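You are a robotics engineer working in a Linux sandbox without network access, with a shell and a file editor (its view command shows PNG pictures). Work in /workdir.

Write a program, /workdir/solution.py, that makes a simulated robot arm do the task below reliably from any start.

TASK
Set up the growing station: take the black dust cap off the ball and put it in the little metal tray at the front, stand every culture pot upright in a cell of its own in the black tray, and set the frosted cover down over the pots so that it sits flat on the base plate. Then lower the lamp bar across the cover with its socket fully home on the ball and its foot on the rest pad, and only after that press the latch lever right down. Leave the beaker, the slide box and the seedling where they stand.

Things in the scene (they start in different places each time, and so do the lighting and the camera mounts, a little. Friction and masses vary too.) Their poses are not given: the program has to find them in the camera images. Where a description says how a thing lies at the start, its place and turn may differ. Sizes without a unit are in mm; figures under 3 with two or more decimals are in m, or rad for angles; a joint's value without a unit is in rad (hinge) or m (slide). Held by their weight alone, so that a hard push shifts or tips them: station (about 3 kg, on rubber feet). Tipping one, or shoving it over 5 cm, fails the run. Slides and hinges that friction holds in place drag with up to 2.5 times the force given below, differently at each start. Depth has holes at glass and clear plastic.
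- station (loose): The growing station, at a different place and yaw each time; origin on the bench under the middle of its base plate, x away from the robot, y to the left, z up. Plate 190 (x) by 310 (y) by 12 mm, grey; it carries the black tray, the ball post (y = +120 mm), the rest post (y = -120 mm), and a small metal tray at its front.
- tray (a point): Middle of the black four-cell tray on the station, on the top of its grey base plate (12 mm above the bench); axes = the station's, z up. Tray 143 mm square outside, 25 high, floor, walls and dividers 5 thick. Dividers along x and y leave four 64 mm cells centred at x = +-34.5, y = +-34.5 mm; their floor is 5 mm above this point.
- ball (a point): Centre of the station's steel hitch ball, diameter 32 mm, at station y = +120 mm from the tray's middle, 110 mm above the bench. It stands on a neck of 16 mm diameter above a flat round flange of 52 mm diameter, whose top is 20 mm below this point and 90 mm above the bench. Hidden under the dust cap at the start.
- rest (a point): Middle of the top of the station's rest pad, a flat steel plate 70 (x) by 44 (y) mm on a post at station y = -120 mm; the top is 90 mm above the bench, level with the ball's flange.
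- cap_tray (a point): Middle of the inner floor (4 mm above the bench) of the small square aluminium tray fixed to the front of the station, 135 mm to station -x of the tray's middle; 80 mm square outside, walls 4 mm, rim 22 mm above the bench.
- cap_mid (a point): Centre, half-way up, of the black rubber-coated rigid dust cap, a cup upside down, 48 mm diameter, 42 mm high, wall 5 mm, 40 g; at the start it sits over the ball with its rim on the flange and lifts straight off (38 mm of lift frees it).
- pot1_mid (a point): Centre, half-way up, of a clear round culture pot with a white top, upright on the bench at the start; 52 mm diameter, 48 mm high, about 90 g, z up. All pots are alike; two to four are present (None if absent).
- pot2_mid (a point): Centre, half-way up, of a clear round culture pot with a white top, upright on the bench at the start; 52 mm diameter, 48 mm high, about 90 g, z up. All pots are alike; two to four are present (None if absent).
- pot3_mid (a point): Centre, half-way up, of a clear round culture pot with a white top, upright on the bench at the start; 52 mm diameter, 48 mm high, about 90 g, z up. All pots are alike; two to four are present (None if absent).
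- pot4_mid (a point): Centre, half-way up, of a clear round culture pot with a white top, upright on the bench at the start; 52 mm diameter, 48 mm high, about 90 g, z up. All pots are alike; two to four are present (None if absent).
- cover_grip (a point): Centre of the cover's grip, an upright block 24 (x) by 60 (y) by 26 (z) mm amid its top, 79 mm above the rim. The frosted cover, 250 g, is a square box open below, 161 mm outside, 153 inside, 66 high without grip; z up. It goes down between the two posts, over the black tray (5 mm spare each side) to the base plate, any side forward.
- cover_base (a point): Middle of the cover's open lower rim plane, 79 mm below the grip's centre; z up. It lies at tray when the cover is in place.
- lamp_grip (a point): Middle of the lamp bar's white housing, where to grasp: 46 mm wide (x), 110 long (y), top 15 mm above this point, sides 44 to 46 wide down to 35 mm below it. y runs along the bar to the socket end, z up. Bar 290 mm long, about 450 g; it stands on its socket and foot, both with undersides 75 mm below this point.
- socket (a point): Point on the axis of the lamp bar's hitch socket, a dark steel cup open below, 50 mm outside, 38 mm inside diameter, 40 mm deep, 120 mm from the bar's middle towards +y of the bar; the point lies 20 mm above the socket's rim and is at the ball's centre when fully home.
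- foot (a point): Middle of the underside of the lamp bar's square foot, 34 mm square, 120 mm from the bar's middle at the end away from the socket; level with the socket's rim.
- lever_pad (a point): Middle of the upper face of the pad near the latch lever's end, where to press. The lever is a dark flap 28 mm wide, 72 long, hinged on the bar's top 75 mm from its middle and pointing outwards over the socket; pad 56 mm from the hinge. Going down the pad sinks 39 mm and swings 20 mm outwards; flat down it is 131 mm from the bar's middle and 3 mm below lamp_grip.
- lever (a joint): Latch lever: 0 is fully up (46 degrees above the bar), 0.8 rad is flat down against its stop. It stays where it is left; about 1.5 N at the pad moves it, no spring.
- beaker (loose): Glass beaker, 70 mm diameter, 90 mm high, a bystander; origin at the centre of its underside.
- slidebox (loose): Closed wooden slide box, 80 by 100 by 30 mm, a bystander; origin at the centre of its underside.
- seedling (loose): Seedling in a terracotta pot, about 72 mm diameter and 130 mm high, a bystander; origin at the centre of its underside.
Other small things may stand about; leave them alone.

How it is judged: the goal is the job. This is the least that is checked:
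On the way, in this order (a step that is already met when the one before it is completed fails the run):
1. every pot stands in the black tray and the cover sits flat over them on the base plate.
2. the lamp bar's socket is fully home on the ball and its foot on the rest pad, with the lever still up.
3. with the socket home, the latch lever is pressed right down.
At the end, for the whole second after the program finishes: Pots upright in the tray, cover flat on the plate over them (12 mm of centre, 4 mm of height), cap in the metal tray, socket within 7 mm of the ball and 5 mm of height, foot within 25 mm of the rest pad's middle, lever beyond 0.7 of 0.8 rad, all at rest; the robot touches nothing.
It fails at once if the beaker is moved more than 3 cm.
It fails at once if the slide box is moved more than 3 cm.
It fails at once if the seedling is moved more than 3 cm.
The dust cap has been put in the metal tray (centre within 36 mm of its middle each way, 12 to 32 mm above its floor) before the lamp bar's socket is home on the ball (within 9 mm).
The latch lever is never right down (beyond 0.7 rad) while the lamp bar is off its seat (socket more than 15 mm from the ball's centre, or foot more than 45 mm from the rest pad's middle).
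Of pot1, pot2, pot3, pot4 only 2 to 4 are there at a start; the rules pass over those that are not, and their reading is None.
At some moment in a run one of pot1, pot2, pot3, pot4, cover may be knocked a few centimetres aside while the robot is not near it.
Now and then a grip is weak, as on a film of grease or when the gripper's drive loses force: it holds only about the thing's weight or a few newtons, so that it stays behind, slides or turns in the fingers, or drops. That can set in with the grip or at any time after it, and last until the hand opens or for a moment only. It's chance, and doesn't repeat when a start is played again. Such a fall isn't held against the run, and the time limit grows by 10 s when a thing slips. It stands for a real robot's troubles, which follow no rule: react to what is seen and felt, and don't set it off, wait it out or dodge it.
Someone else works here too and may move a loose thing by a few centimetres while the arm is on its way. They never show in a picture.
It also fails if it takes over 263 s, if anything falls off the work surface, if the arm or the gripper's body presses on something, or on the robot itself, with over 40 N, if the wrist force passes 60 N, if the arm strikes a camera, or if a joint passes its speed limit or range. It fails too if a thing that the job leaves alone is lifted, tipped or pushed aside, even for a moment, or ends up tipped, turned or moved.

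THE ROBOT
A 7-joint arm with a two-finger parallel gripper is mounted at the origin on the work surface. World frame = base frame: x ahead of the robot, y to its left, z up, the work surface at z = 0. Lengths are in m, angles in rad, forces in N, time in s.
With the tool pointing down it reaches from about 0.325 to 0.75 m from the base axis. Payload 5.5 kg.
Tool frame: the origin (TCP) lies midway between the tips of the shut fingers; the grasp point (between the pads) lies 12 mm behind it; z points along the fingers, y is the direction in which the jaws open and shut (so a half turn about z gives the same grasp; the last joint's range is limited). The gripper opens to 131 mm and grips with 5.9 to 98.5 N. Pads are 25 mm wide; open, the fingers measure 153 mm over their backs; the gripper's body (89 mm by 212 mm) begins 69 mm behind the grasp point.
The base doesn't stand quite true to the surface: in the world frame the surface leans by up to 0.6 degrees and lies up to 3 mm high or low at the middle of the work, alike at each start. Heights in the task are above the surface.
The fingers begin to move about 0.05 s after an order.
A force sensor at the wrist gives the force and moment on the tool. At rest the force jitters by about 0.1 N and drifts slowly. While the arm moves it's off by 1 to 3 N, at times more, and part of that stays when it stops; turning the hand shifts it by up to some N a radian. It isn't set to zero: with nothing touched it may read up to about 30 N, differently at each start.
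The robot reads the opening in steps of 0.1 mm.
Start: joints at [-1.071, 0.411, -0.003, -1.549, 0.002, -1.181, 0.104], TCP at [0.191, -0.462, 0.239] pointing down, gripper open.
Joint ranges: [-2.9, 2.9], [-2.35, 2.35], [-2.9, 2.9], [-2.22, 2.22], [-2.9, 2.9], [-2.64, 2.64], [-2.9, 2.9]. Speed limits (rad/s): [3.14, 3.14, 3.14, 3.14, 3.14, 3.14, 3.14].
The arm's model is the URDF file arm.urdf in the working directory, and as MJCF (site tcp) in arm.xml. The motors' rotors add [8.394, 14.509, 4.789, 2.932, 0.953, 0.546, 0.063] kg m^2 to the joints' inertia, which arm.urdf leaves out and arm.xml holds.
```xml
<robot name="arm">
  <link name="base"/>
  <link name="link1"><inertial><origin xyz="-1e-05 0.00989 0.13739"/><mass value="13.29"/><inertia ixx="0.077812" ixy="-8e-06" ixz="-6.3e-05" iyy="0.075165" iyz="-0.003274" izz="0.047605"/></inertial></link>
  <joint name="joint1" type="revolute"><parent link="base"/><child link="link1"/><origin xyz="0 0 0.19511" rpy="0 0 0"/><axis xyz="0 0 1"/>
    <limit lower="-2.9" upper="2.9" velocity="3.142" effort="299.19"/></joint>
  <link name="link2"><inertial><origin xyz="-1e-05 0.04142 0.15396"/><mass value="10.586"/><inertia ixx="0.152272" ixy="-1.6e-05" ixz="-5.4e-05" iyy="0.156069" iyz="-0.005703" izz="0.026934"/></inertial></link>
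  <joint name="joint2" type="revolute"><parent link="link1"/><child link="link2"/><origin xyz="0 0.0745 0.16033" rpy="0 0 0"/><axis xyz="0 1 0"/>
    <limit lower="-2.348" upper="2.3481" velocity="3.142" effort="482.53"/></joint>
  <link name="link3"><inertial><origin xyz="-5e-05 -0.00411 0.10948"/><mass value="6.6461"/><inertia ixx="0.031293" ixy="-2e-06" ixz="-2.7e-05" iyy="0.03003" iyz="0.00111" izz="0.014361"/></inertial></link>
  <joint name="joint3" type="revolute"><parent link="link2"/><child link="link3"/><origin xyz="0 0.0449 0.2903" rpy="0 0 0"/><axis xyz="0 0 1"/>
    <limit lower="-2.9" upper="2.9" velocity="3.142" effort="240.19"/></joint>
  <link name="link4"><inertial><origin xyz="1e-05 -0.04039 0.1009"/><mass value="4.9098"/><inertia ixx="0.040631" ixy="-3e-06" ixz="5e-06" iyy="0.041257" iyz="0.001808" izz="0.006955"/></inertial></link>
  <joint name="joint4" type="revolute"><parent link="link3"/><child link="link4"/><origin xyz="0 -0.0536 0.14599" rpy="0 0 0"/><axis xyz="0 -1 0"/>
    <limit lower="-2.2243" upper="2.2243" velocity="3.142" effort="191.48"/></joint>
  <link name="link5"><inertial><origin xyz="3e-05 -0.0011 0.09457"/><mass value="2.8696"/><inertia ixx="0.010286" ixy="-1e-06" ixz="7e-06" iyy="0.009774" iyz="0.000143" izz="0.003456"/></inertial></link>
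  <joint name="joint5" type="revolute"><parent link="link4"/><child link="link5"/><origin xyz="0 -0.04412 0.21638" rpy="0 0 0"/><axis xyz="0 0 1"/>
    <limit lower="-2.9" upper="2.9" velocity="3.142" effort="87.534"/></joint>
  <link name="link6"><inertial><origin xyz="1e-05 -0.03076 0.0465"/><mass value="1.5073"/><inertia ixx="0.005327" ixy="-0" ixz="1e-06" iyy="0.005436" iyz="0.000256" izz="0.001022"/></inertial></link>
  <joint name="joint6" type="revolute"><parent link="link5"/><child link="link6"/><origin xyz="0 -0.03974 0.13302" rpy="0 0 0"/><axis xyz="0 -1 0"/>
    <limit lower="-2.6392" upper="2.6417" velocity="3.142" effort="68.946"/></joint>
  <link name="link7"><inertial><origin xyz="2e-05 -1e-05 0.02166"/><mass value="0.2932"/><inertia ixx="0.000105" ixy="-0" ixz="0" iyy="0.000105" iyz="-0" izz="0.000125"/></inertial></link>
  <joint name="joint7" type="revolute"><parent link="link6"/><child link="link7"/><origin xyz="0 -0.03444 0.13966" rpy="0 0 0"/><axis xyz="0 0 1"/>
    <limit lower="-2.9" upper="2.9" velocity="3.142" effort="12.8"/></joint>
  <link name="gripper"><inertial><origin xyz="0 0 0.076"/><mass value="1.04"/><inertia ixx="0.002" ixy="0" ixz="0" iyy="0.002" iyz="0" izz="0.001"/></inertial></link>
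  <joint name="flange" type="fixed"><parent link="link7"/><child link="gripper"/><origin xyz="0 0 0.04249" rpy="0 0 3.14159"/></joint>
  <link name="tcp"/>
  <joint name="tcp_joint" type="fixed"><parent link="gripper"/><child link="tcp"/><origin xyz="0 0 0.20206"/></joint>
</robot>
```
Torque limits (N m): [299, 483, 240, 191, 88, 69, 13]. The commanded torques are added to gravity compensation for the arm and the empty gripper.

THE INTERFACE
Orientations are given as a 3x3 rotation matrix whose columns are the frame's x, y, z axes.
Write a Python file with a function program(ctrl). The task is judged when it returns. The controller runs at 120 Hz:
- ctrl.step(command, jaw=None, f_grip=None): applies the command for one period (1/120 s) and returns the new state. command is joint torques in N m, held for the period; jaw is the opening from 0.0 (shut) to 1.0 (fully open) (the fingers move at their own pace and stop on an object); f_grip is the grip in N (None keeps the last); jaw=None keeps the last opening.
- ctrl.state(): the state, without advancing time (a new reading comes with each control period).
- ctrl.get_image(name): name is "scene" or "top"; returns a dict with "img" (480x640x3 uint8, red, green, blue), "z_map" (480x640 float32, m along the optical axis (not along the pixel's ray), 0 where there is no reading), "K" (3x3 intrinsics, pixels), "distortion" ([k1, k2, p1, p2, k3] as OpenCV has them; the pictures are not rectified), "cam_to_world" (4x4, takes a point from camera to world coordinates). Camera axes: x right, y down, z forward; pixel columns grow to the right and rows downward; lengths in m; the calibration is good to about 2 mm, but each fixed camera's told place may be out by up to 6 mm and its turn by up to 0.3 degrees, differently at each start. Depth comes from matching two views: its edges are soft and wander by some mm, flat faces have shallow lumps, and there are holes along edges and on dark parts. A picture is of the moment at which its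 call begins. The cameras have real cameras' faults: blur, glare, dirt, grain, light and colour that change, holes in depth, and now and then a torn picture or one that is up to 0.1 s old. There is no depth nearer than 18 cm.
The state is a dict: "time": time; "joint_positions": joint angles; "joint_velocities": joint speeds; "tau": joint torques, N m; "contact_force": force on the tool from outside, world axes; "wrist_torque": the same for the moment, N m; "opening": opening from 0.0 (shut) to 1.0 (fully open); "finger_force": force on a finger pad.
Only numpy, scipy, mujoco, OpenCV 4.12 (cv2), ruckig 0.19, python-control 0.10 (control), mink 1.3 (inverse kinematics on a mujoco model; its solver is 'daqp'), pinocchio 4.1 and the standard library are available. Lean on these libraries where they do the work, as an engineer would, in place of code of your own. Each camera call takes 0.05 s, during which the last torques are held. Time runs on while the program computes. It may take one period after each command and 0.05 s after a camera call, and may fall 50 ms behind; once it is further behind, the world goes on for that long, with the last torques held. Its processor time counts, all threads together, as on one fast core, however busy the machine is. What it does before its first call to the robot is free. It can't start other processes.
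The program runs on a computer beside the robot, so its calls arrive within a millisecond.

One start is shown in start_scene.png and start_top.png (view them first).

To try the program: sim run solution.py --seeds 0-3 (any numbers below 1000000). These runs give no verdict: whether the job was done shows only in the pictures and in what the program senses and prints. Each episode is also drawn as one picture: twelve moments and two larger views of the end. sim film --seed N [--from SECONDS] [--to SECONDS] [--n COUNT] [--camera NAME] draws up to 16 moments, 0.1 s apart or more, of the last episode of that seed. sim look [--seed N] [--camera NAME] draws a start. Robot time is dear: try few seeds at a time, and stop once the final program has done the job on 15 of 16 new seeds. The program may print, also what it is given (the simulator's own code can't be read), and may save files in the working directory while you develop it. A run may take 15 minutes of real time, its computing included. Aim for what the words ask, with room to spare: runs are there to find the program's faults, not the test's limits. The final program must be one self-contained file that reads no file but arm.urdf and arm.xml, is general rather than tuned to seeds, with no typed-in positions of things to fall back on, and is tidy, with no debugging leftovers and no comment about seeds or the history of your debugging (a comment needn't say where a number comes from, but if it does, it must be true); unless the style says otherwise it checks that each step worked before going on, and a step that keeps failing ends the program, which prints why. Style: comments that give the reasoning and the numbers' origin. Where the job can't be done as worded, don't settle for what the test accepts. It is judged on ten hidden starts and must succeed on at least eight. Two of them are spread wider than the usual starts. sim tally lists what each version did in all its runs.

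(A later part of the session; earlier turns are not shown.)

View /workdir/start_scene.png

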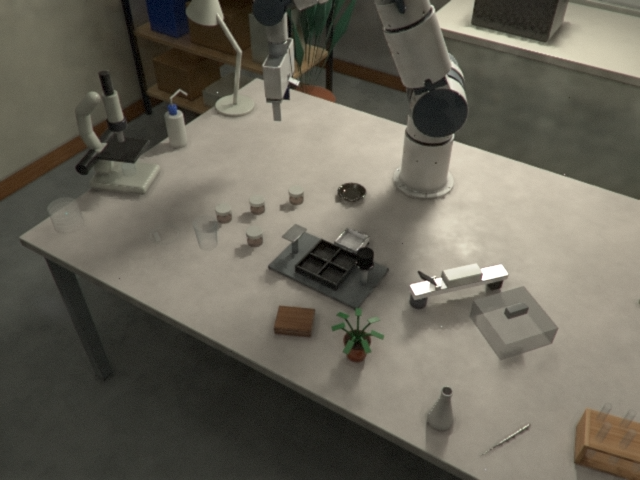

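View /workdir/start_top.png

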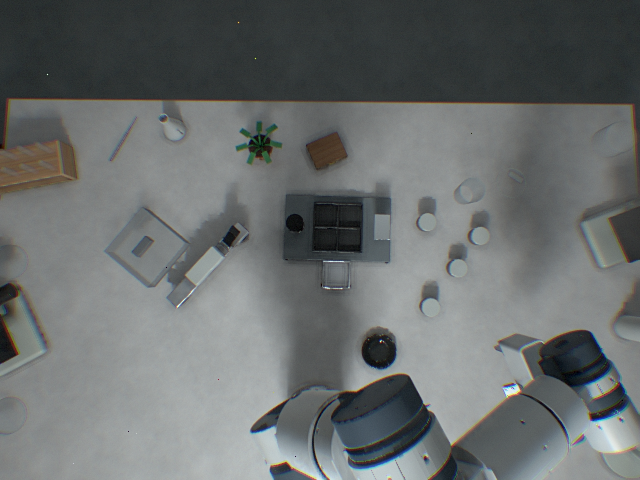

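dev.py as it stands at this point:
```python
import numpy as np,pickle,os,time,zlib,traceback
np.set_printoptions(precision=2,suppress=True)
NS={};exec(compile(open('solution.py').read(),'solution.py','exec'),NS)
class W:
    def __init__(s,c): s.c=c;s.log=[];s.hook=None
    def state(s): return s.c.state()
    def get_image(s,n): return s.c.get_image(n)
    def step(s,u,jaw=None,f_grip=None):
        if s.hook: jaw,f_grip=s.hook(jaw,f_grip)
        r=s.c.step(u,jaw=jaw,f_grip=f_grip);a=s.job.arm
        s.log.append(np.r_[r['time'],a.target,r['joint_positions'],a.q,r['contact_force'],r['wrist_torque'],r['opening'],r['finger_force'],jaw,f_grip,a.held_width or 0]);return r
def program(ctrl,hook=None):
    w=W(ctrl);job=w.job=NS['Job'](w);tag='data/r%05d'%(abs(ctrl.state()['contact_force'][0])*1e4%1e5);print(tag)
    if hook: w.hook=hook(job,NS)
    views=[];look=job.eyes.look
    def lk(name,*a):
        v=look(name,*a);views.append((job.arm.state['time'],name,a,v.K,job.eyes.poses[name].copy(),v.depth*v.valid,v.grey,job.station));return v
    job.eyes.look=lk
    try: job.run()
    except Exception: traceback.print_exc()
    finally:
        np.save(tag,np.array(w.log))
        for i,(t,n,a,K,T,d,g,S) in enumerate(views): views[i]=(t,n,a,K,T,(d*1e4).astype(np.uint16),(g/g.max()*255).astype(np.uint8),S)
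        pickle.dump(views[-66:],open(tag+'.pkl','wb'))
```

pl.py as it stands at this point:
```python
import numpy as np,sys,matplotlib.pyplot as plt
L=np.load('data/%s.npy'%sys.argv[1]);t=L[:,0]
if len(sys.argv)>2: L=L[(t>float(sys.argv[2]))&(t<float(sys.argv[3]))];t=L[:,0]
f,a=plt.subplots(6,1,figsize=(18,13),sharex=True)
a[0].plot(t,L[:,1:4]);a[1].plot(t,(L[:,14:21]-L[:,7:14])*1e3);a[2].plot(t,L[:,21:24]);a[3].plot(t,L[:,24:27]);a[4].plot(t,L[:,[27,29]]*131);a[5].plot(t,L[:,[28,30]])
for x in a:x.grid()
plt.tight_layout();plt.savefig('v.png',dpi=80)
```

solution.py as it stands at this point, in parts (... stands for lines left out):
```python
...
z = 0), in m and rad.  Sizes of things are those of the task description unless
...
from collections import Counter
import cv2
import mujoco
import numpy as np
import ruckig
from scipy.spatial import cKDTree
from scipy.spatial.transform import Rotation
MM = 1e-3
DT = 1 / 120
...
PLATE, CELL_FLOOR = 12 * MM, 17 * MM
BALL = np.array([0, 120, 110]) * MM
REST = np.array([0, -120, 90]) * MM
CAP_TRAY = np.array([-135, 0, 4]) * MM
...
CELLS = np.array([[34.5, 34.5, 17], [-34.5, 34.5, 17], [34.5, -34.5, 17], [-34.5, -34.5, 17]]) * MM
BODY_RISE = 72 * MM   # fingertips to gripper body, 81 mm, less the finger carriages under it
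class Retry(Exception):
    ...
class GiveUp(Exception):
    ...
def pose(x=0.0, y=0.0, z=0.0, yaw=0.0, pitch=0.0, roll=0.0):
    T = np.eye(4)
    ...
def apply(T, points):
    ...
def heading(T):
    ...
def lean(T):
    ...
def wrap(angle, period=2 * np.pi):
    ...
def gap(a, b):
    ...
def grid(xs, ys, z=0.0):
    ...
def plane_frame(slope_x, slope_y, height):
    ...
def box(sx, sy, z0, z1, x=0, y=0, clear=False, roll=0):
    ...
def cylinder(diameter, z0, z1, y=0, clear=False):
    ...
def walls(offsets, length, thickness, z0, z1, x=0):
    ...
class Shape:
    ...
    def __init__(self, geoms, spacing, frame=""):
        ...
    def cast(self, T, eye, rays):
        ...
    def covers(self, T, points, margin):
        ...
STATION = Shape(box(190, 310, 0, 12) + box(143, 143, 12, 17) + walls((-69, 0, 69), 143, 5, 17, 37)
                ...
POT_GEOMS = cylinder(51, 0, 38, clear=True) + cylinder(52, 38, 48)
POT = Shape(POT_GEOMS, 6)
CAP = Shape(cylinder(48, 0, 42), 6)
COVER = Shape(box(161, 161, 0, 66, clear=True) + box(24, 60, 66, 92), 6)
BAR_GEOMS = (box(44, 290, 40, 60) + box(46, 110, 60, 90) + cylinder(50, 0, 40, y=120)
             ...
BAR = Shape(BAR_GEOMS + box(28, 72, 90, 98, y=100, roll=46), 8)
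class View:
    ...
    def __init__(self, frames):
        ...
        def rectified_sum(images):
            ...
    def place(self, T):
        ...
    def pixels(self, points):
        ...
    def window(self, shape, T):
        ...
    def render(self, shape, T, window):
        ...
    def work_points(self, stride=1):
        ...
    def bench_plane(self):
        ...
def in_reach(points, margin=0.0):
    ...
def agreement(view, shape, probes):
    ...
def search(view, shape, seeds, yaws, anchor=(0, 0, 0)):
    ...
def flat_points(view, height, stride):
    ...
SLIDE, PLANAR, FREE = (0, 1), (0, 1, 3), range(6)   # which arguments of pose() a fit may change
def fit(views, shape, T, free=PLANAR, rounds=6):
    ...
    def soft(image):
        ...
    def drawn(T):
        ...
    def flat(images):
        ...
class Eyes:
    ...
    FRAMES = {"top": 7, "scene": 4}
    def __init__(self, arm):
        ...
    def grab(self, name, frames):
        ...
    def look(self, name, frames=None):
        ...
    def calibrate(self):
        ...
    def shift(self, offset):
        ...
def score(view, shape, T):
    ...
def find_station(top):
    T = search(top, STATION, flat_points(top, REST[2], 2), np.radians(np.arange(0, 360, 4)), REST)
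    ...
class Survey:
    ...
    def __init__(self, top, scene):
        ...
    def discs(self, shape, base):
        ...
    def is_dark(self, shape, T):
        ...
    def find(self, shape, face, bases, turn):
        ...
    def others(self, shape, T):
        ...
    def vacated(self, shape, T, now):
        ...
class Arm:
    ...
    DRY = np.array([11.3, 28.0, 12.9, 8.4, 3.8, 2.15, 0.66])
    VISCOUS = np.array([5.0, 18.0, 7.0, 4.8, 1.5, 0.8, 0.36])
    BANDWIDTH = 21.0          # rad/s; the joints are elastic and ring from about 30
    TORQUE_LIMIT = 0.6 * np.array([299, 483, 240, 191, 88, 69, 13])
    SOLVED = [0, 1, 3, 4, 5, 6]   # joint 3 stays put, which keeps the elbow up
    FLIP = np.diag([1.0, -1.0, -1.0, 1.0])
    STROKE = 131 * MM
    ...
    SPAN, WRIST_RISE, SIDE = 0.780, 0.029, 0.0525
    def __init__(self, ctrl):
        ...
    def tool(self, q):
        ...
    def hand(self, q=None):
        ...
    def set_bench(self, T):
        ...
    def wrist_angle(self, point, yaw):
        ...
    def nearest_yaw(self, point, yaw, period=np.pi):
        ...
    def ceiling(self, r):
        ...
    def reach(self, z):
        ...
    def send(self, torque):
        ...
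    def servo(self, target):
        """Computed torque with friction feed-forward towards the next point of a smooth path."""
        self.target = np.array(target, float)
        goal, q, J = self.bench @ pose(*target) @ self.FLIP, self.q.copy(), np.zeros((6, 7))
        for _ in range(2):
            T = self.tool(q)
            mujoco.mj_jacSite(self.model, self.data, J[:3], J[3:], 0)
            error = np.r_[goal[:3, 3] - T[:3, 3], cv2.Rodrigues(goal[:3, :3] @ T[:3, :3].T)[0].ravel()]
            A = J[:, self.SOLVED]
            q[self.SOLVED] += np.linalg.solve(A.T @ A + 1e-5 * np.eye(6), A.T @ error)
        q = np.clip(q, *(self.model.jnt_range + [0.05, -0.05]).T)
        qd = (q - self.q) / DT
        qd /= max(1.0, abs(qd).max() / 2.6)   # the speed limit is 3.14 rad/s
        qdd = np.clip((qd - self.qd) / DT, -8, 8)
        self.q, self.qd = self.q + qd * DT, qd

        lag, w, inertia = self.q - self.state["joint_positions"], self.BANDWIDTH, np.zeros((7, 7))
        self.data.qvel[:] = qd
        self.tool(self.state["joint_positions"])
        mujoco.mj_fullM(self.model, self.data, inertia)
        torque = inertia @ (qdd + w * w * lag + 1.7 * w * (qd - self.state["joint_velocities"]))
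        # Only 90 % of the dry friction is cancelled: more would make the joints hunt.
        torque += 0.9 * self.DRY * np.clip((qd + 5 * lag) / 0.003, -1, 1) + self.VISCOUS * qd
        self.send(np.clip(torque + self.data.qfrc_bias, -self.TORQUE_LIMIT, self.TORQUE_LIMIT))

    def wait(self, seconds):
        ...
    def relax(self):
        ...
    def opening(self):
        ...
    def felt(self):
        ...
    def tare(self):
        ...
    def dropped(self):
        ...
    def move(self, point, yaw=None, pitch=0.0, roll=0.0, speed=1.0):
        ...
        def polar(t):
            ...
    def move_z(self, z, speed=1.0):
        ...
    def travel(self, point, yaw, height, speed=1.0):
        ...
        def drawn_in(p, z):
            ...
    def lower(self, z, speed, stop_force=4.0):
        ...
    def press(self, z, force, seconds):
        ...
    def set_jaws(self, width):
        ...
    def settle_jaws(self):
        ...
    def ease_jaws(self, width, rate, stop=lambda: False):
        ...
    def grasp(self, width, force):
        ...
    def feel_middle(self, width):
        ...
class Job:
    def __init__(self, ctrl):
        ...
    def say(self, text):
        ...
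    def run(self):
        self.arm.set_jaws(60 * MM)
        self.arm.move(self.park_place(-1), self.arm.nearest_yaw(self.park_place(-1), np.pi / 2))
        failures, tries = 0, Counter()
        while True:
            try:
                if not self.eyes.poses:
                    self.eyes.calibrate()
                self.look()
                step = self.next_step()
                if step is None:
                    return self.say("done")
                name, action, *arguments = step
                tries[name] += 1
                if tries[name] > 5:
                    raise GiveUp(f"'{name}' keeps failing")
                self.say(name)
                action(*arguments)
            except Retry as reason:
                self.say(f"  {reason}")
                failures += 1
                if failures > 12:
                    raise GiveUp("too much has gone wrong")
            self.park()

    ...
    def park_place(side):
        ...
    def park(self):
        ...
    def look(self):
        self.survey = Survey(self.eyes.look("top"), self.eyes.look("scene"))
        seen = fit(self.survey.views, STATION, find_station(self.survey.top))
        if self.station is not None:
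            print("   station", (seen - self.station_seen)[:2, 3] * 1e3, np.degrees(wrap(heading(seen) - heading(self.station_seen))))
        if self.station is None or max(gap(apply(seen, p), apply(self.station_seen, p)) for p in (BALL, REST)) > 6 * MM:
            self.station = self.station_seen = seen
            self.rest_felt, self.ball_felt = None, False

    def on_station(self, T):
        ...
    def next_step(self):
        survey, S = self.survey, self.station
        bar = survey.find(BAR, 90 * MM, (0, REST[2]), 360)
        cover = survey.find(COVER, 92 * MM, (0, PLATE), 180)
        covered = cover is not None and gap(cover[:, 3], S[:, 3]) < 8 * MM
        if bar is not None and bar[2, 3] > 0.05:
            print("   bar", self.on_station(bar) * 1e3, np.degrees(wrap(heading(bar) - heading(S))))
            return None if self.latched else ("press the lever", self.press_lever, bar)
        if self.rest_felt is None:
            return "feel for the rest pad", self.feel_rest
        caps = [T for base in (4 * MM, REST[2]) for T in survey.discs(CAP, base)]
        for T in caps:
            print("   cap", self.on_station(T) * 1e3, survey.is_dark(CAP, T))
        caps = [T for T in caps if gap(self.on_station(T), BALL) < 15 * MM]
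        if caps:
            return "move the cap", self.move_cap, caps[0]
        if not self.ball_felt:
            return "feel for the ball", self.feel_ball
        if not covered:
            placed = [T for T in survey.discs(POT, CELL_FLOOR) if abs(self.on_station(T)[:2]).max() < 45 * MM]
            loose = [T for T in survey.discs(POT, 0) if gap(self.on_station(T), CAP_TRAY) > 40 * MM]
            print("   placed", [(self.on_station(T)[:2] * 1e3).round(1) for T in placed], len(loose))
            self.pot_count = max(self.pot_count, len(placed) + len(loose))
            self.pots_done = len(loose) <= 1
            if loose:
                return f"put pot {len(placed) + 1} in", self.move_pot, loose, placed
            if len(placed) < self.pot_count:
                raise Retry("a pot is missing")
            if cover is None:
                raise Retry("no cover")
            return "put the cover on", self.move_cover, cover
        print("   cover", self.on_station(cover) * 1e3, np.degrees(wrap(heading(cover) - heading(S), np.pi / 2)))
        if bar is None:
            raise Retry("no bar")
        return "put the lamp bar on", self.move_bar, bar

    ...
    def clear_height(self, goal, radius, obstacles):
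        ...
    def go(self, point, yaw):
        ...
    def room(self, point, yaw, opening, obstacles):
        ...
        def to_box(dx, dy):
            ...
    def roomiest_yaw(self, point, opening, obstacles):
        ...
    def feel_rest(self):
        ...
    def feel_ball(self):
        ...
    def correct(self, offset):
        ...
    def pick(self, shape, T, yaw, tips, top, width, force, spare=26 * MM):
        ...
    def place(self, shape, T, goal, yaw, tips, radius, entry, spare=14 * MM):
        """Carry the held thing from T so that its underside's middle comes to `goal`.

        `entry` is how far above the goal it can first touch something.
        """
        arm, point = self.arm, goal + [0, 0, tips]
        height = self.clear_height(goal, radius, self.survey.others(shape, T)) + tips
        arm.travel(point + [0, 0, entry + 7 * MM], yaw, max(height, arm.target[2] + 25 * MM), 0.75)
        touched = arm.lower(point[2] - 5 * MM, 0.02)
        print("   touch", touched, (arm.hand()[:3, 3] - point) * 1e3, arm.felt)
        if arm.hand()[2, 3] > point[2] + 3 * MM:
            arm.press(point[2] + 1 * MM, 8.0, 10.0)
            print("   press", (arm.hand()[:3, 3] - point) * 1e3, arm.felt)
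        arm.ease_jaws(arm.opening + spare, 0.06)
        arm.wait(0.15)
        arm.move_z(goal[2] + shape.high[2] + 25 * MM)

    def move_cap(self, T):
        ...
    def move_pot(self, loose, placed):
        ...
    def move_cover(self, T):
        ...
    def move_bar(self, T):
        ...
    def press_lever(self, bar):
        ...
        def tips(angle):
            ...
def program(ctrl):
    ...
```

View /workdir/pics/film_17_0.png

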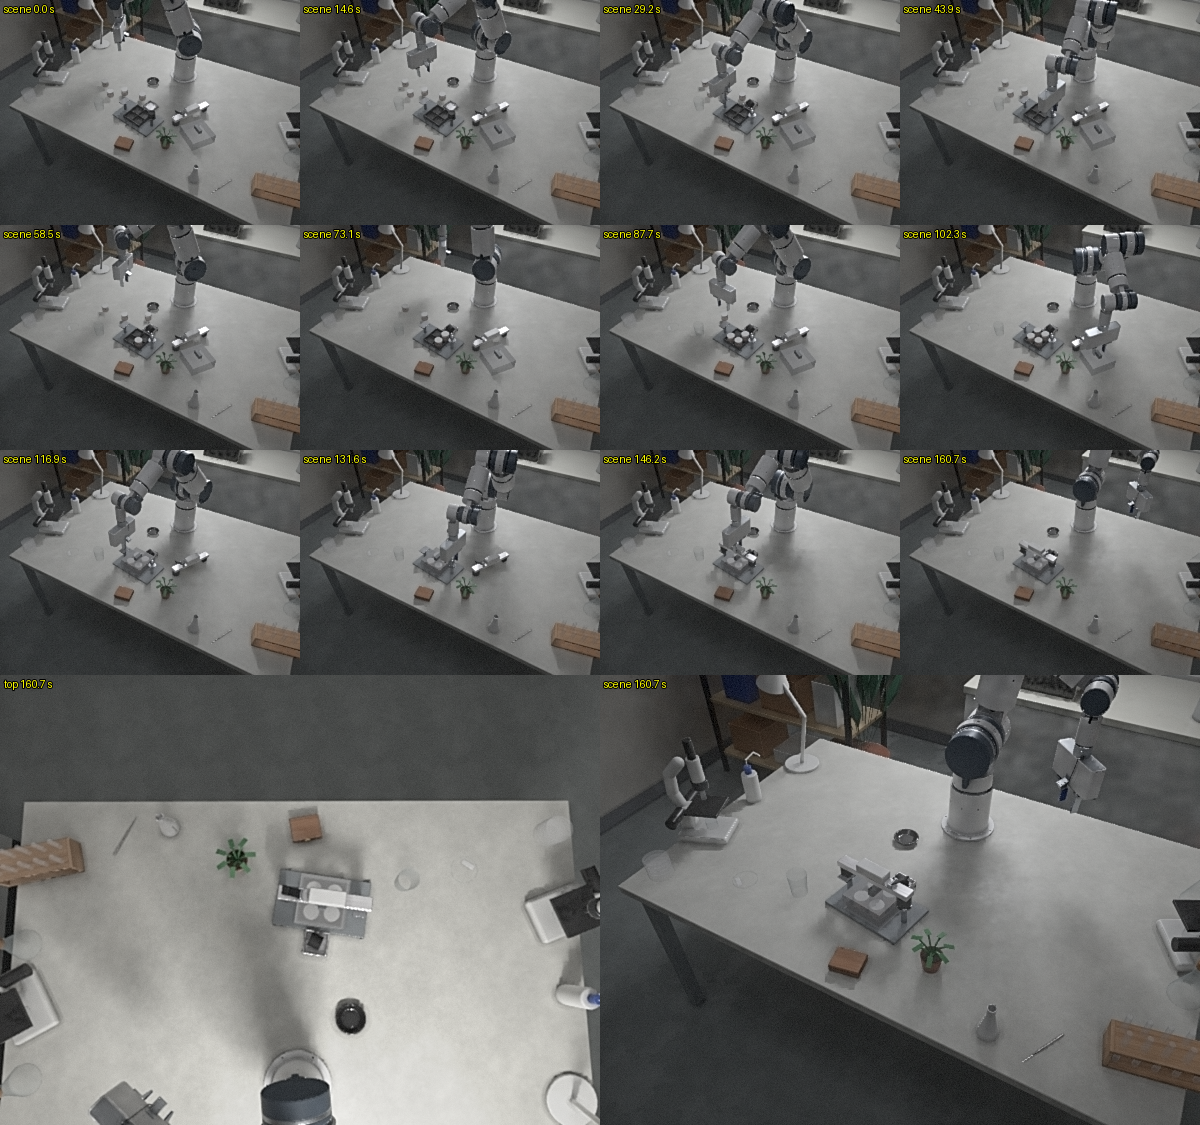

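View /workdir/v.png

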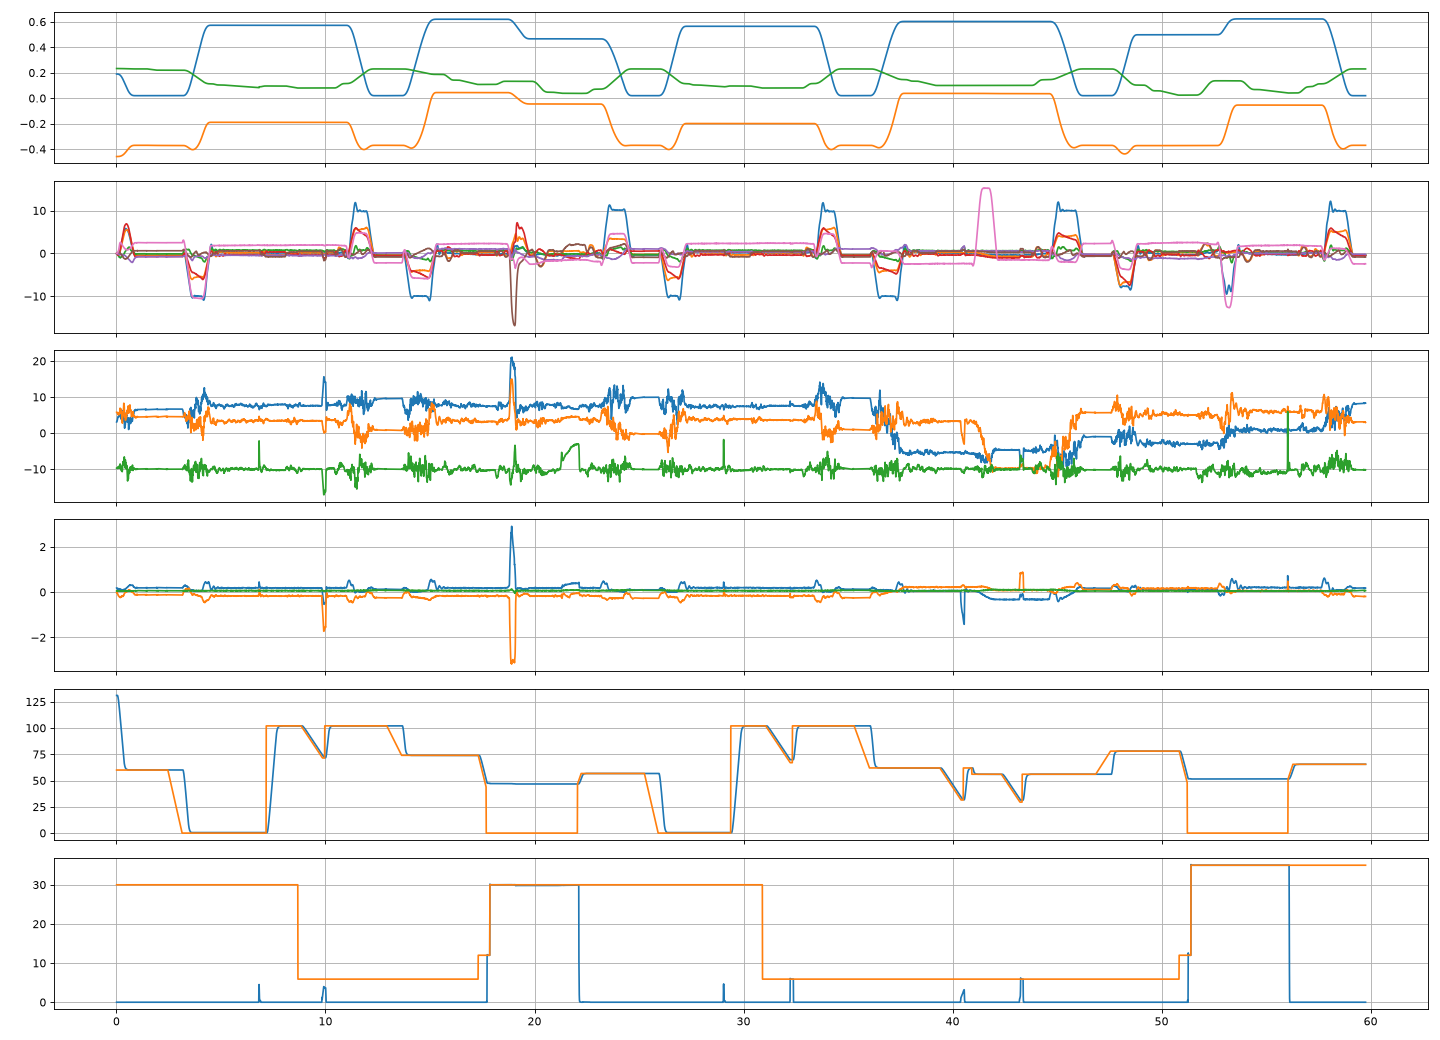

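```bash
cd /workdir; python3 - <<'E'
s=open('solution.py').read()
s=s.replace('''        self.q, self.qd = self.q + qd * DT, qd

        lag, w, inertia = self.q - self.state["joint_positions"], self.BANDWIDTH, np.zeros((7, 7))
''','''        lag, w, inertia = self.q - self.state["joint_positions"], self.BANDWIDTH, np.zeros((7, 7))
        self.q, self.qd = self.q + qd * DT, qd

''')
s=s.replace("max(height, arm.target[2] + 25 * MM), 0.75)","max(height, arm.target[2] + 50 * MM), 0.75)")
s=s.replace('''        seen = fit(self.survey.views, STATION, find_station(self.survey.top))
''','''        top = self.survey.top
        if self.station is not None and np.nanmedian(top.height[top.pixels(apply(self.station, REST + [0, 0, .06] + grid([-.01,0,.01],[0,.01,.02])))]) > .13:
            return
        seen = find_station(top)
        if self.station is not None:
            print("   scores", score(top, STATION, seen), score(top, STATION, self.station_seen))
            if score(top, STATION, seen) < score(top, STATION, self.station_seen) + 0.05:
                seen = self.station_seen
        seen = fit(self.survey.views, STATION, seen)
''')
s=s.replace('''                failures += 1
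''','''                failures += 1
                self.arm.set_jaws(self.arm.opening + 14 * MM)
                self.arm.wait(0.3)
''').replace("failures > 12","failures > 4")
s=s.replace('''        for T in caps:
            print("   cap", self.on_station(T) * 1e3, survey.is_dark(CAP, T))
''','')
open('solution.py','w').write(s)
E
python3 pl.py r31217 138 148; time sim run dev.py --seeds 1-4
```

View /workdir/v.png

```text
seed 1: ran (120.41 s, 4.39 s of it while the program computed)
  peaks (forces smoothed over 0.04 s; joint_speed as a share of its limit): {'wrist_N': 8.8, 'joint_speed': 0.63}; upsets: ['pot2 knocked at 38.7 s']
  printed:
    data/r08188
       2.5 s  feel for the rest pad
       feel -0.16131197559114685 [ 4.28 -0.24 -3.26] 5.900926440954208
       correct [0.61 0.11 0.  ]
       bench [ -0.86  -3.67 999.99   0.39]
       scores 0.9506035943825973 0.9530756294175365
       station [0.02 0.14] -0.26378578997158053
      12.6 s  move the cap
       vacated 0.0
       grasp 47.53471395881007 2.262433134019375 [0.29 0.23 0.23]
      18.2 s    it fell out of the hand
       scores 0.951374196233572 0.9548539276476243
       station [-0.23  0.18] -0.21553994996891787
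      21.1 s  move the cap
       vacated 0.014545454545454545
       grasp 46.52548436308162 29.99967953801388 [0.55 0.14 0.23]
       touch True [0.16 0.99 0.98] [-0.62  2.23 12.04]
       scores 0.9306235411100925 0.9258457186045477
       station [-0.19  0.31] -0.16448645752934854
      33.3 s  feel for the ball
       feel 6.451647597254008 [ 1.7  -5.31 -2.39] 2.904649078845978
       feel -0.6129595728451565 [ 1.22  0.17 -0.47] 5.900059193372726
       yaw -0.02655926443460373
       correct [ 1.01 -5.29 -0.  ]
       scores 0.9228839080090833 0.9195883661177666
       station [-0.02  0.22] -0.11263805230222868
       placed [] 2
      44.4 s  put pot 1 in
       room 0.029997452238031647
       vacated 0.0
       grasp 51.470709382151036 34.99612033367157 [-0.03 -0.13  0.05]
       touch True [-0.01 -0.03  0.52] [-1.1   1.35  9.31]
       scores 0.8993962885825943 0.8952098250058187
       station [-0.01  0.22] -0.28047104670343054
       placed [array([33.2, 34.7])] 1
      57.7 s  put pot 2 in
       room 0.028998035740655934
       vacated 0.0
       grasp 51.773478260869574 6.634776145219803 [0.26 0.06 0.27]
      63.6 s    it fell out of the hand
       scores 0.8964089573202065 0.8938069935750063
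       station [-0.2  -0.05] -0.158661909134649
       placed [array([32.9, 35.5])] 1
      67.3 s  put pot 2 in
       room 0.028996583343513807
       vacated 0.0
       grasp 51.470709382151036 34.99621331691742 [-0.4  -0.17  0.24]
       touch True [-0.04  0.44 -0.46] [-0.31  1.21  9.42]
       scores 0.8703484504311135 0.8627736199785189
       station [-0.11  0.12] -0.22141679039215065
       placed [array([34.2, 35. ]), array([-35.3,  34.7])] 0
      81.9 s  put the cover on
       vacated 0.0
       grasp 23.716895499618612 59.96506154537201 [-0.19 -0.03  0.09]
       touch True [-0.07  1.25  1.67] [-0.96  1.69  8.11]
       scores 0.805869176454039 0.8006431160149784
       station [ 0.22 -0.18] -0.1253545266214789
       cover [-0.45  0.3  12.  ] 0.5929221075105884
      95.9 s  put the lamp bar on
       vacated 0.004364906154517678
       grasp 45.617177726926016 89.99513268470764 [0.62 0.74 0.1 ]
       touch True [-0.36  0.97  2.52] [-0.    1.76  7.76]
       bar [-0.05  0.99 90.  ] -0.04842373369594701
     109.5 s  press the lever
       lever -2.2620794485544717 [-0.45  1.84  8.55]
       bar [-0.31 -0.4  90.  ] 0.06171853452355735
     118.8 s  done
seed 2: ran (119.19 s, 4.06 s of it while the program computed)
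  peaks (forces smoothed over 0.04 s; joint_speed as a share of its limit): {'wrist_N': 9.35, 'joint_speed': 0.64}; upsets: ['pot2 was moved 19 mm at 41.3 s', 'cover knocked at 51.5 s']
  printed:
    data/r02349
       2.5 s  feel for the rest pad
       feel 0.9488405797101473 [-6.78  2.7   4.35] 3.5815127938985825
       correct [-1.73  0.28 -0.  ]
       bench [  1.23  -4.68 999.99  -0.89]
       scores 0.9480241150215798 0.9537795501726652
       station [-0.3  -0.04] -0.3295900628237023
      14.9 s  move the cap
       vacated 0.00390625
       grasp 47.231945080091535 29.998854158366157 [-0.25  0.16 -0.04]
       touch True [0.16 0.86 1.28] [ 0.28  1.7  12.07]
       scores 0.9210170090419535 0.9241208919772417
       station [0.04 0.08] -0.12871357057587896
      27.4 s  feel for the ball
       feel 4.53411136536995 [-0.2  -4.95 -1.68] 2.732010930776596
       feel -0.6129595728451565 [-0.13  0.04 -0.03] 5.899961739778519
       yaw -0.06964460545065651
       correct [-0.48 -3.8  -0.  ]
       scores 0.9230648072229507 0.9229559252328579
       station [-0.22  0.08] -0.17682335524210285
       placed [] 3
      38.2 s  put pot 1 in
       room 0.02995525536516934
       vacated 0.004545454545454545
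       grasp 51.470709382151036 34.99780833721161 [-0.08 -0.19  0.48]
       touch True [-0.05  0.55 -0.21] [-0.84  1.72 10.02]
       scores 0.8920805321799379 0.8925291499054022
       station [-0.18  0.1 ] -0.129595447497727
       placed [array([35.5, 36.5])] 2
      51.0 s  put pot 2 in
       room 0.029350495411823104
       vacated 0.0
       grasp 51.470709382151036 34.996352791786194 [ 0.24 -0.08  0.48]
       touch True [-0.12  0.01 -0.29] [-0.23  0.9  10.02]
       scores 0.8615526939983721 0.8631555092003647
       station [-0.39  0.25] -0.20419330908088665
       placed [array([36.4, 35.4]), array([-35.1,  36.7])] 1
      64.0 s  put pot 3 in
       room 0.02646412703408003
       vacated 0.0
       grasp 51.470709382151036 34.99794065952301 [ 0.15 -0.24  0.36]
       touch True [ 0.07  0.35 -0.44] [0.07 1.3  9.11]
       scores 0.8330393285662963 0.8334509225355218
       station [-0.07  0.39] -0.19247287504577298
       placed [array([36.1, 35.3]), array([ 34.9, -32.2]), array([-34.8,  36.1])] 0
      78.3 s  put the cover on
       vacated 0.0
       grasp 23.716895499618612 59.99942600727081 [-0.47 -0.08 -0.15]
       touch True [0.01 0.87 1.87] [-1.77  1.76  8.25]
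       scores 0.7970666554790999 0.7959059948722581
       station [-0.4  -0.05] -0.28925100221651323
       cover [-0.69  1.82 12.  ] -0.19273458243414981
      92.6 s  put the lamp bar on
       vacated 0.0013623978201634877
       grasp 45.617177726926016 89.97739434242249 [ 0.   -1.07 -0.8 ]
       touch True [0.17 0.92 2.1 ] [0.3  1.65 4.58]
       bar [ 1.38  2.94 90.  ] -0.41154240820064764
     108.1 s  press the lever
       lever -2.0446657808323443 [-0.38  1.73  8.66]
       bar [ 1.15  2.7  90.  ] -0.40607907609735805
     117.6 s  done
seed 3: ran (105.62 s, 3.47 s of it while the program computed)
  peaks (forces smoothed over 0.04 s; joint_speed as a share of its limit): {'wrist_N': 9.15, 'joint_speed': 0.63}; upsets: ['pot1 was moved 25 mm at 17.3 s', 'cover knocked at 32.2 s']
  printed:
    data/r27872
       2.5 s  feel for the rest pad
       feel 0.7469946605644512 [-7.24  0.98  4.97] 3.7220151722431183
       correct [-1.76 -0.04 -0.  ]
       bench [ -0.2  -10.21 999.95  -1.18]
       scores 0.952079421049971 0.9557395570256106
       station [-0.26  0.04] 0.18678194596116648
      16.1 s  move the cap
       vacated 0.0
       grasp 47.131022120518686 29.999932888786134 [-0.37  0.14  0.24]
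       touch True [-0.23  0.81  0.15] [-1.28  1.12 13.38]
       scores 0.9348441388871944 0.9315053613649518
       station [-0.25  0.2 ] 0.2219927962395243
      28.9 s  feel for the ball
       feel 3.0202669717772705 [-0.35  5.15  0.08] 2.7262721210718155
       feel 2.515652173913051 [-7.33 -0.05  4.08] 3.6235620081424713
       yaw 0.4841370092993492
       correct [-1.08  1.93  0.  ]
       scores 0.9344857665675679 0.9306048426915132
       station [-0.33  0.12] 0.2614772817171955
       placed [] 2
      40.5 s  put pot 1 in
       room 0.02999310636063045
       vacated 0.0
       grasp 51.470709382151036 34.99949097633362 [-0.03  0.02  0.11]
       touch True [-0.21  0.49  1.67] [-1.29  0.94  9.4 ]
       scores 0.9023206323937106 0.8948302452211022
       station [-0.34  0.23] 0.27543841307472733
       placed [array([36.1, 32.9])] 1
      53.5 s  put pot 2 in
       room 0.029971604913957173
       vacated 0.0
       grasp 51.470709382151036 34.9997752904892 [0.06 0.09 0.54]
       touch True [-0.33  0.65  1.94] [-2.21  1.36 11.75]
       scores 0.8684961068850525 0.8672831071195787
       station [-0.38  0.16] 0.2481853891371591
       placed [array([35.8, 33.3]), array([-36.2,  34.8])] 0
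      66.7 s  put the cover on
       vacated 0.0
       grasp 23.716895499618612 59.997480511665344 [-0.01 -0.01  0.32]
       touch True [-0.32  0.62 -0.58] [-1.74  0.6   8.23]
       scores 0.8039390597850975 0.8007692838597773
       station [-1.56  1.37] 0.7143631679805442
       cover [-0.43 -0.62 12.  ] -0.46148873239487853
      81.0 s  put the lamp bar on
       vacated 0.0052478134110787176
       grasp 45.617177726926016 89.9853515625 [-0.07  0.75  0.24]
       touch True [-0.56  1.08 -0.02] [-1.79  0.53  8.73]
       bar [-1.94  2.94 90.  ] -1.1130551292215864
      95.3 s  press the lever
       lever -0.6340077532694666 [-0.53  1.46  8.08]
       bar [-1.6   2.55 90.  ] -1.0285578396391148
     104.0 s  done
seed 4: ran (115.47 s, 4.05 s of it while the program computed)
  peaks (forces smoothed over 0.04 s; joint_speed as a share of its limit): {'wrist_N': 12.6, 'joint_speed': 0.64}
  printed:
    data/r70368
       2.5 s  feel for the rest pad
       feel 3.77468344774981 [ 5.62 -2.56 -4.44] 3.0995068699121475
       correct [ 2.75 -0.48  0.  ]
       bench [ -3.03  -7.48 999.97   0.9 ]
       scores 0.9442276120185875 0.9398535026664925
       station [-0.77  0.34] -0.015956775057653756
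      12.4 s  move the cap
       vacated 0.01
       grasp 46.72733028222731 10.516080435490949 [ 0.12 -0.24 -0.06]
       touch True [-0.22  0.62 -2.58] [-1.29  1.77 12.3 ]
       scores 0.9202152254956751 0.918224581910507
       station [-0.73  0.16] -0.02814589755267523
      25.9 s  feel for the ball
       feel 0.19442410373760044 [ 0.57  4.63 -0.5 ] 2.107135131955147
       feel -0.5120366132723084 [-7.59  1.18  4.32] 4.848849540576339
       yaw 0.17945480738046538
       correct [-0.32  0.38  0.  ]
       scores 0.9201929901485142 0.9173147979157945
       station [-0.83  0.34] 0.05844399502764942
       placed [] 3
      37.4 s  put pot 1 in
       room 0.029921863863725143
       vacated 0.0
       grasp 51.470709382151036 35.00001668930054 [ 0.35 -0.1   0.08]
       touch True [-0.09  0.03  1.22] [-1.    0.66  8.68]
       scores 0.8958412943063032 0.8853996396616644
       station [-1.12  0.23] 0.09550667458962776
       placed [array([34.7, 33.1])] 2
      50.3 s  put pot 2 in
       room 0.029916743716606402
       vacated 0.0
       grasp 51.470709382151036 35.00007927417755 [-0.21  0.25 -0.35]
       touch True [-0.08  0.04  1.36] [-1.08  1.14  9.07]
       scores 0.8710512166773864 0.8571443380029177
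       station [-0.82  0.34] 0.09119457387751455
       placed [array([34.8, 33.1]), array([-33.2,  35.9])] 1
      63.7 s  put pot 3 in
       room 0.029917162034052498
       vacated 0.0
       grasp 51.470709382151036 34.99990940093994 [-0.09  0.13  0.68]
       touch True [-0.1   0.53  0.95] [-0.96  1.28  8.13]
       scores 0.8413677381696552 0.8272220803631725
       station [-1.05  0.14] 0.051753156956793236
       placed [array([35.5, 32.7]), array([ 34.3, -34.1]), array([-32.8,  35.8])] 0
      77.6 s  put the cover on
       vacated 0.0
       grasp 23.716895499618612 59.988752603530884 [0.12 0.27 0.22]
       touch True [-0.34  0.74  0.9 ] [-0.94  0.17  7.7 ]
       scores 0.8062089776220012 0.784945990697109
       station [-0.55  0.4 ] -0.02761402221538944
       cover [-0.77 -0.15 12.  ] 0.13797901381242633
      91.5 s  put the lamp bar on
       vacated 0.002534211860111505
       grasp 45.617177726926016 89.99817252159119 [-0.81 -0.46  0.25]
       touch True [-0.37  1.47  1.36] [-1.11  0.82  7.88]
       bar [-0.86 -1.96 90.  ] -0.02373288180374476
     104.8 s  press the lever
       lever -1.172545547240611 [-0.68  1.83  8.78]
       bar [-0.83 -1.35 90.  ] 0.010218599628621781
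     113.9 s  done
seed 1 drawn, picture: /workdir/pics/film_21_1.png
seed 2 drawn, picture: /workdir/pics/film_21_2.png
seed 3 drawn, picture: /workdir/pics/film_21_3.png
seed 4 drawn, picture: /workdir/pics/film_21_4.png
4 run

real	3m37.021s
user	0m0.023s
sys	0m0.009s
```

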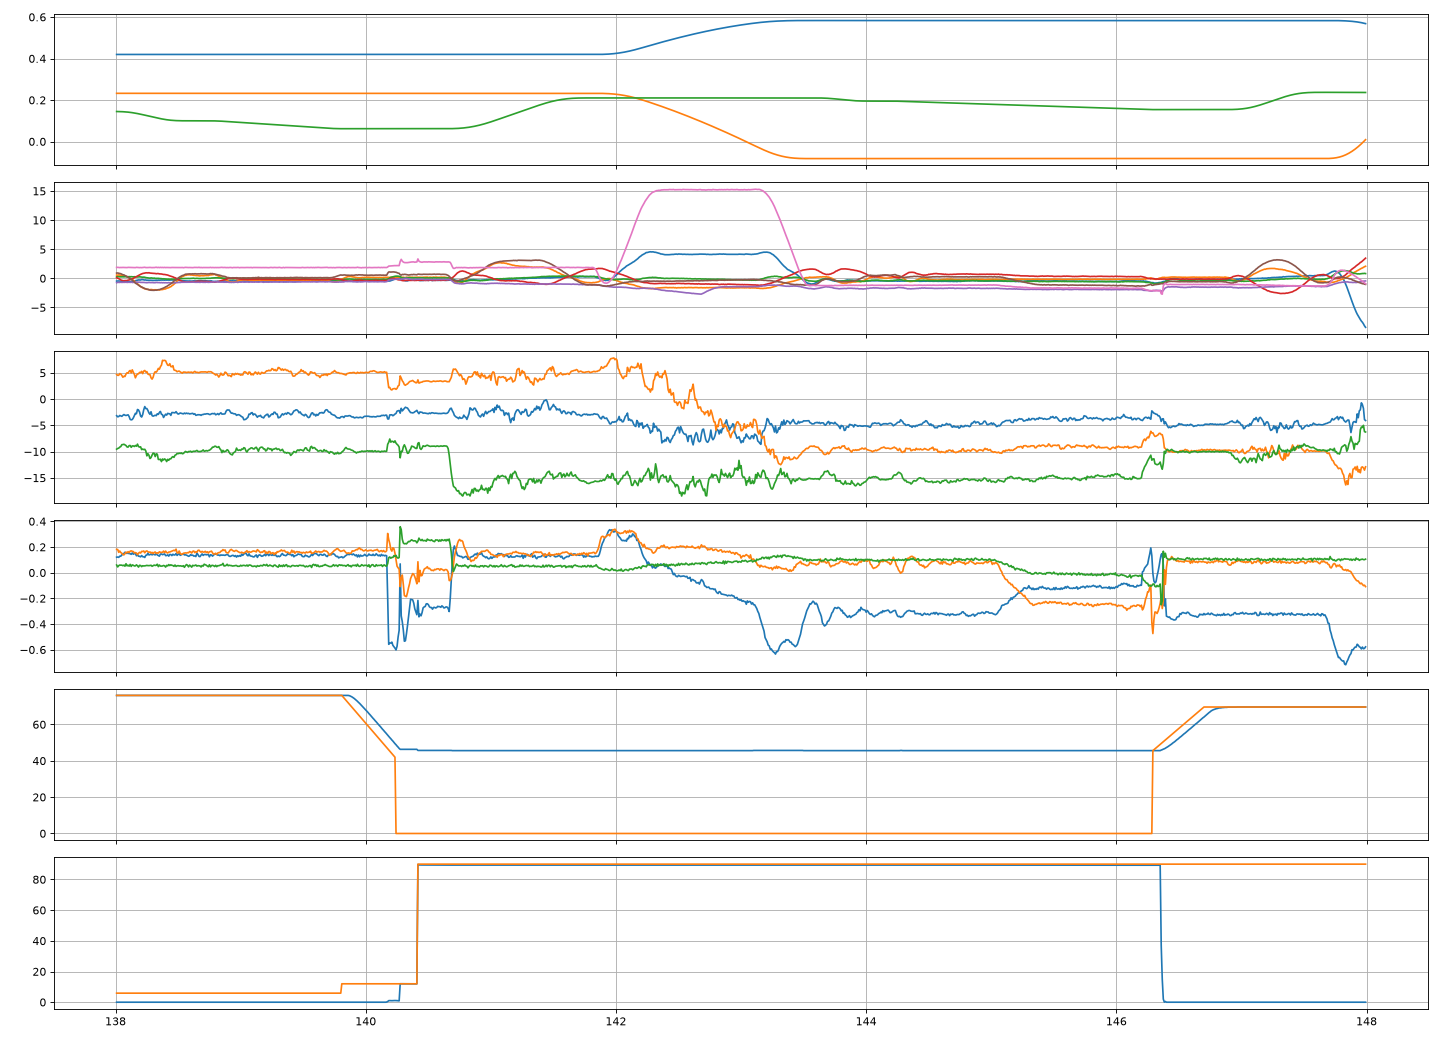

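```bash
cd /workdir; cat > an6.py <<'E'
import numpy as np,matplotlib.pyplot as plt
f,a=plt.subplots(4,3,figsize=(18,11))
for c,(n,t0,t1) in enumerate((('r08188',16,19.5),('r08188',61,64.5),('r70368',16,24))):
    L=np.load('data/%s.npy'%n);L=L[(L[:,0]>t0)&(L[:,0]<t1)];t=L[:,0]
    a[0,c].plot(t,L[:,3]);a[1,c].plot(t,L[:,27]*131);a[2,c].plot(t,L[:,[28,30]]);a[3,c].plot(t,L[:,21:24])
plt.tight_layout();plt.savefig('v.png',dpi=70)
E
python3 an6.py
```

View /workdir/v.png

View /workdir/pics/film_21_3.png

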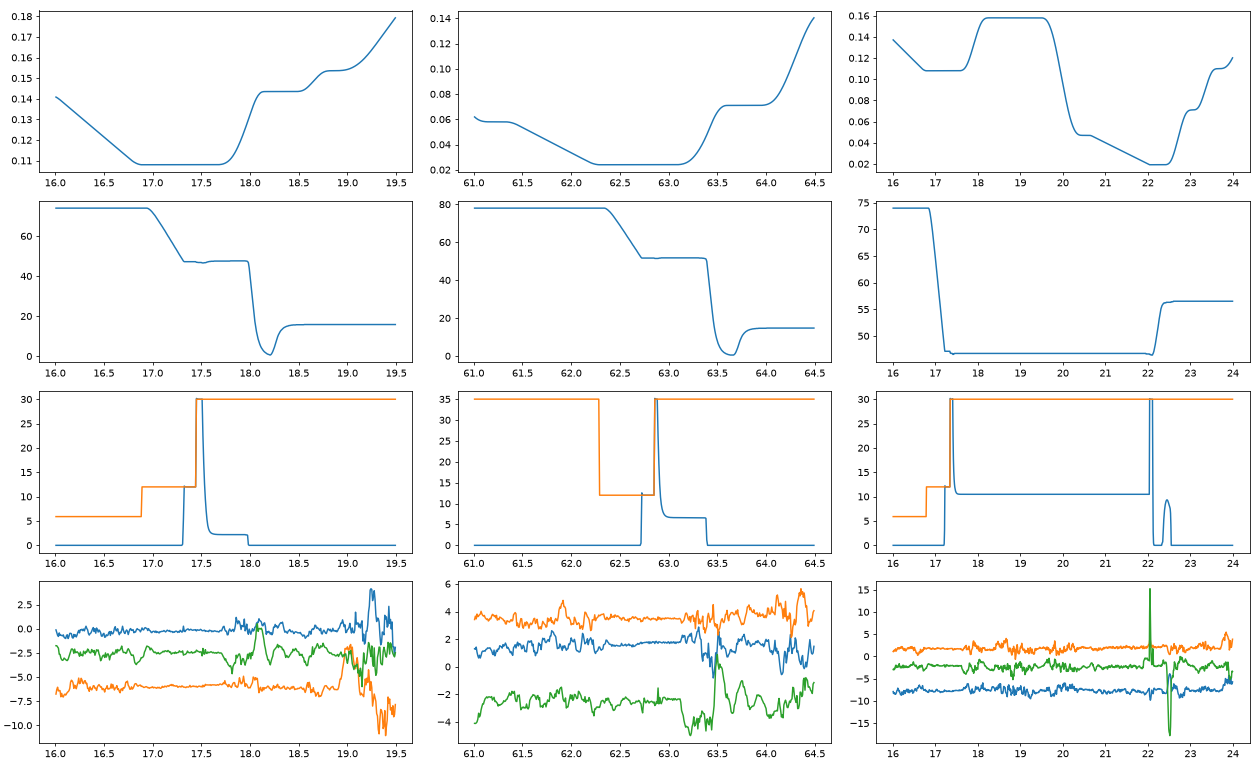

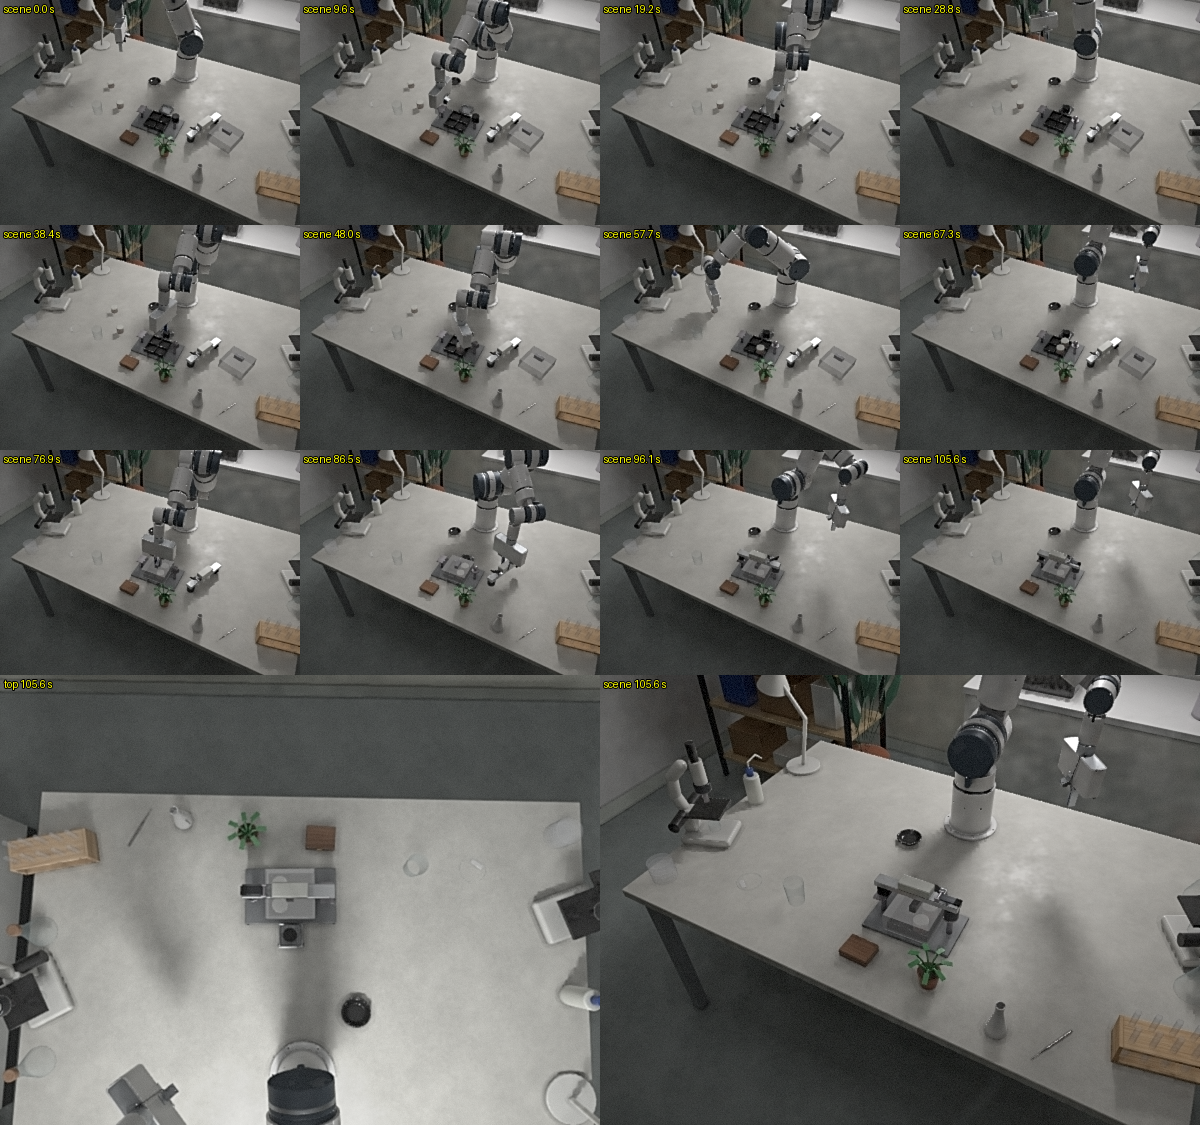

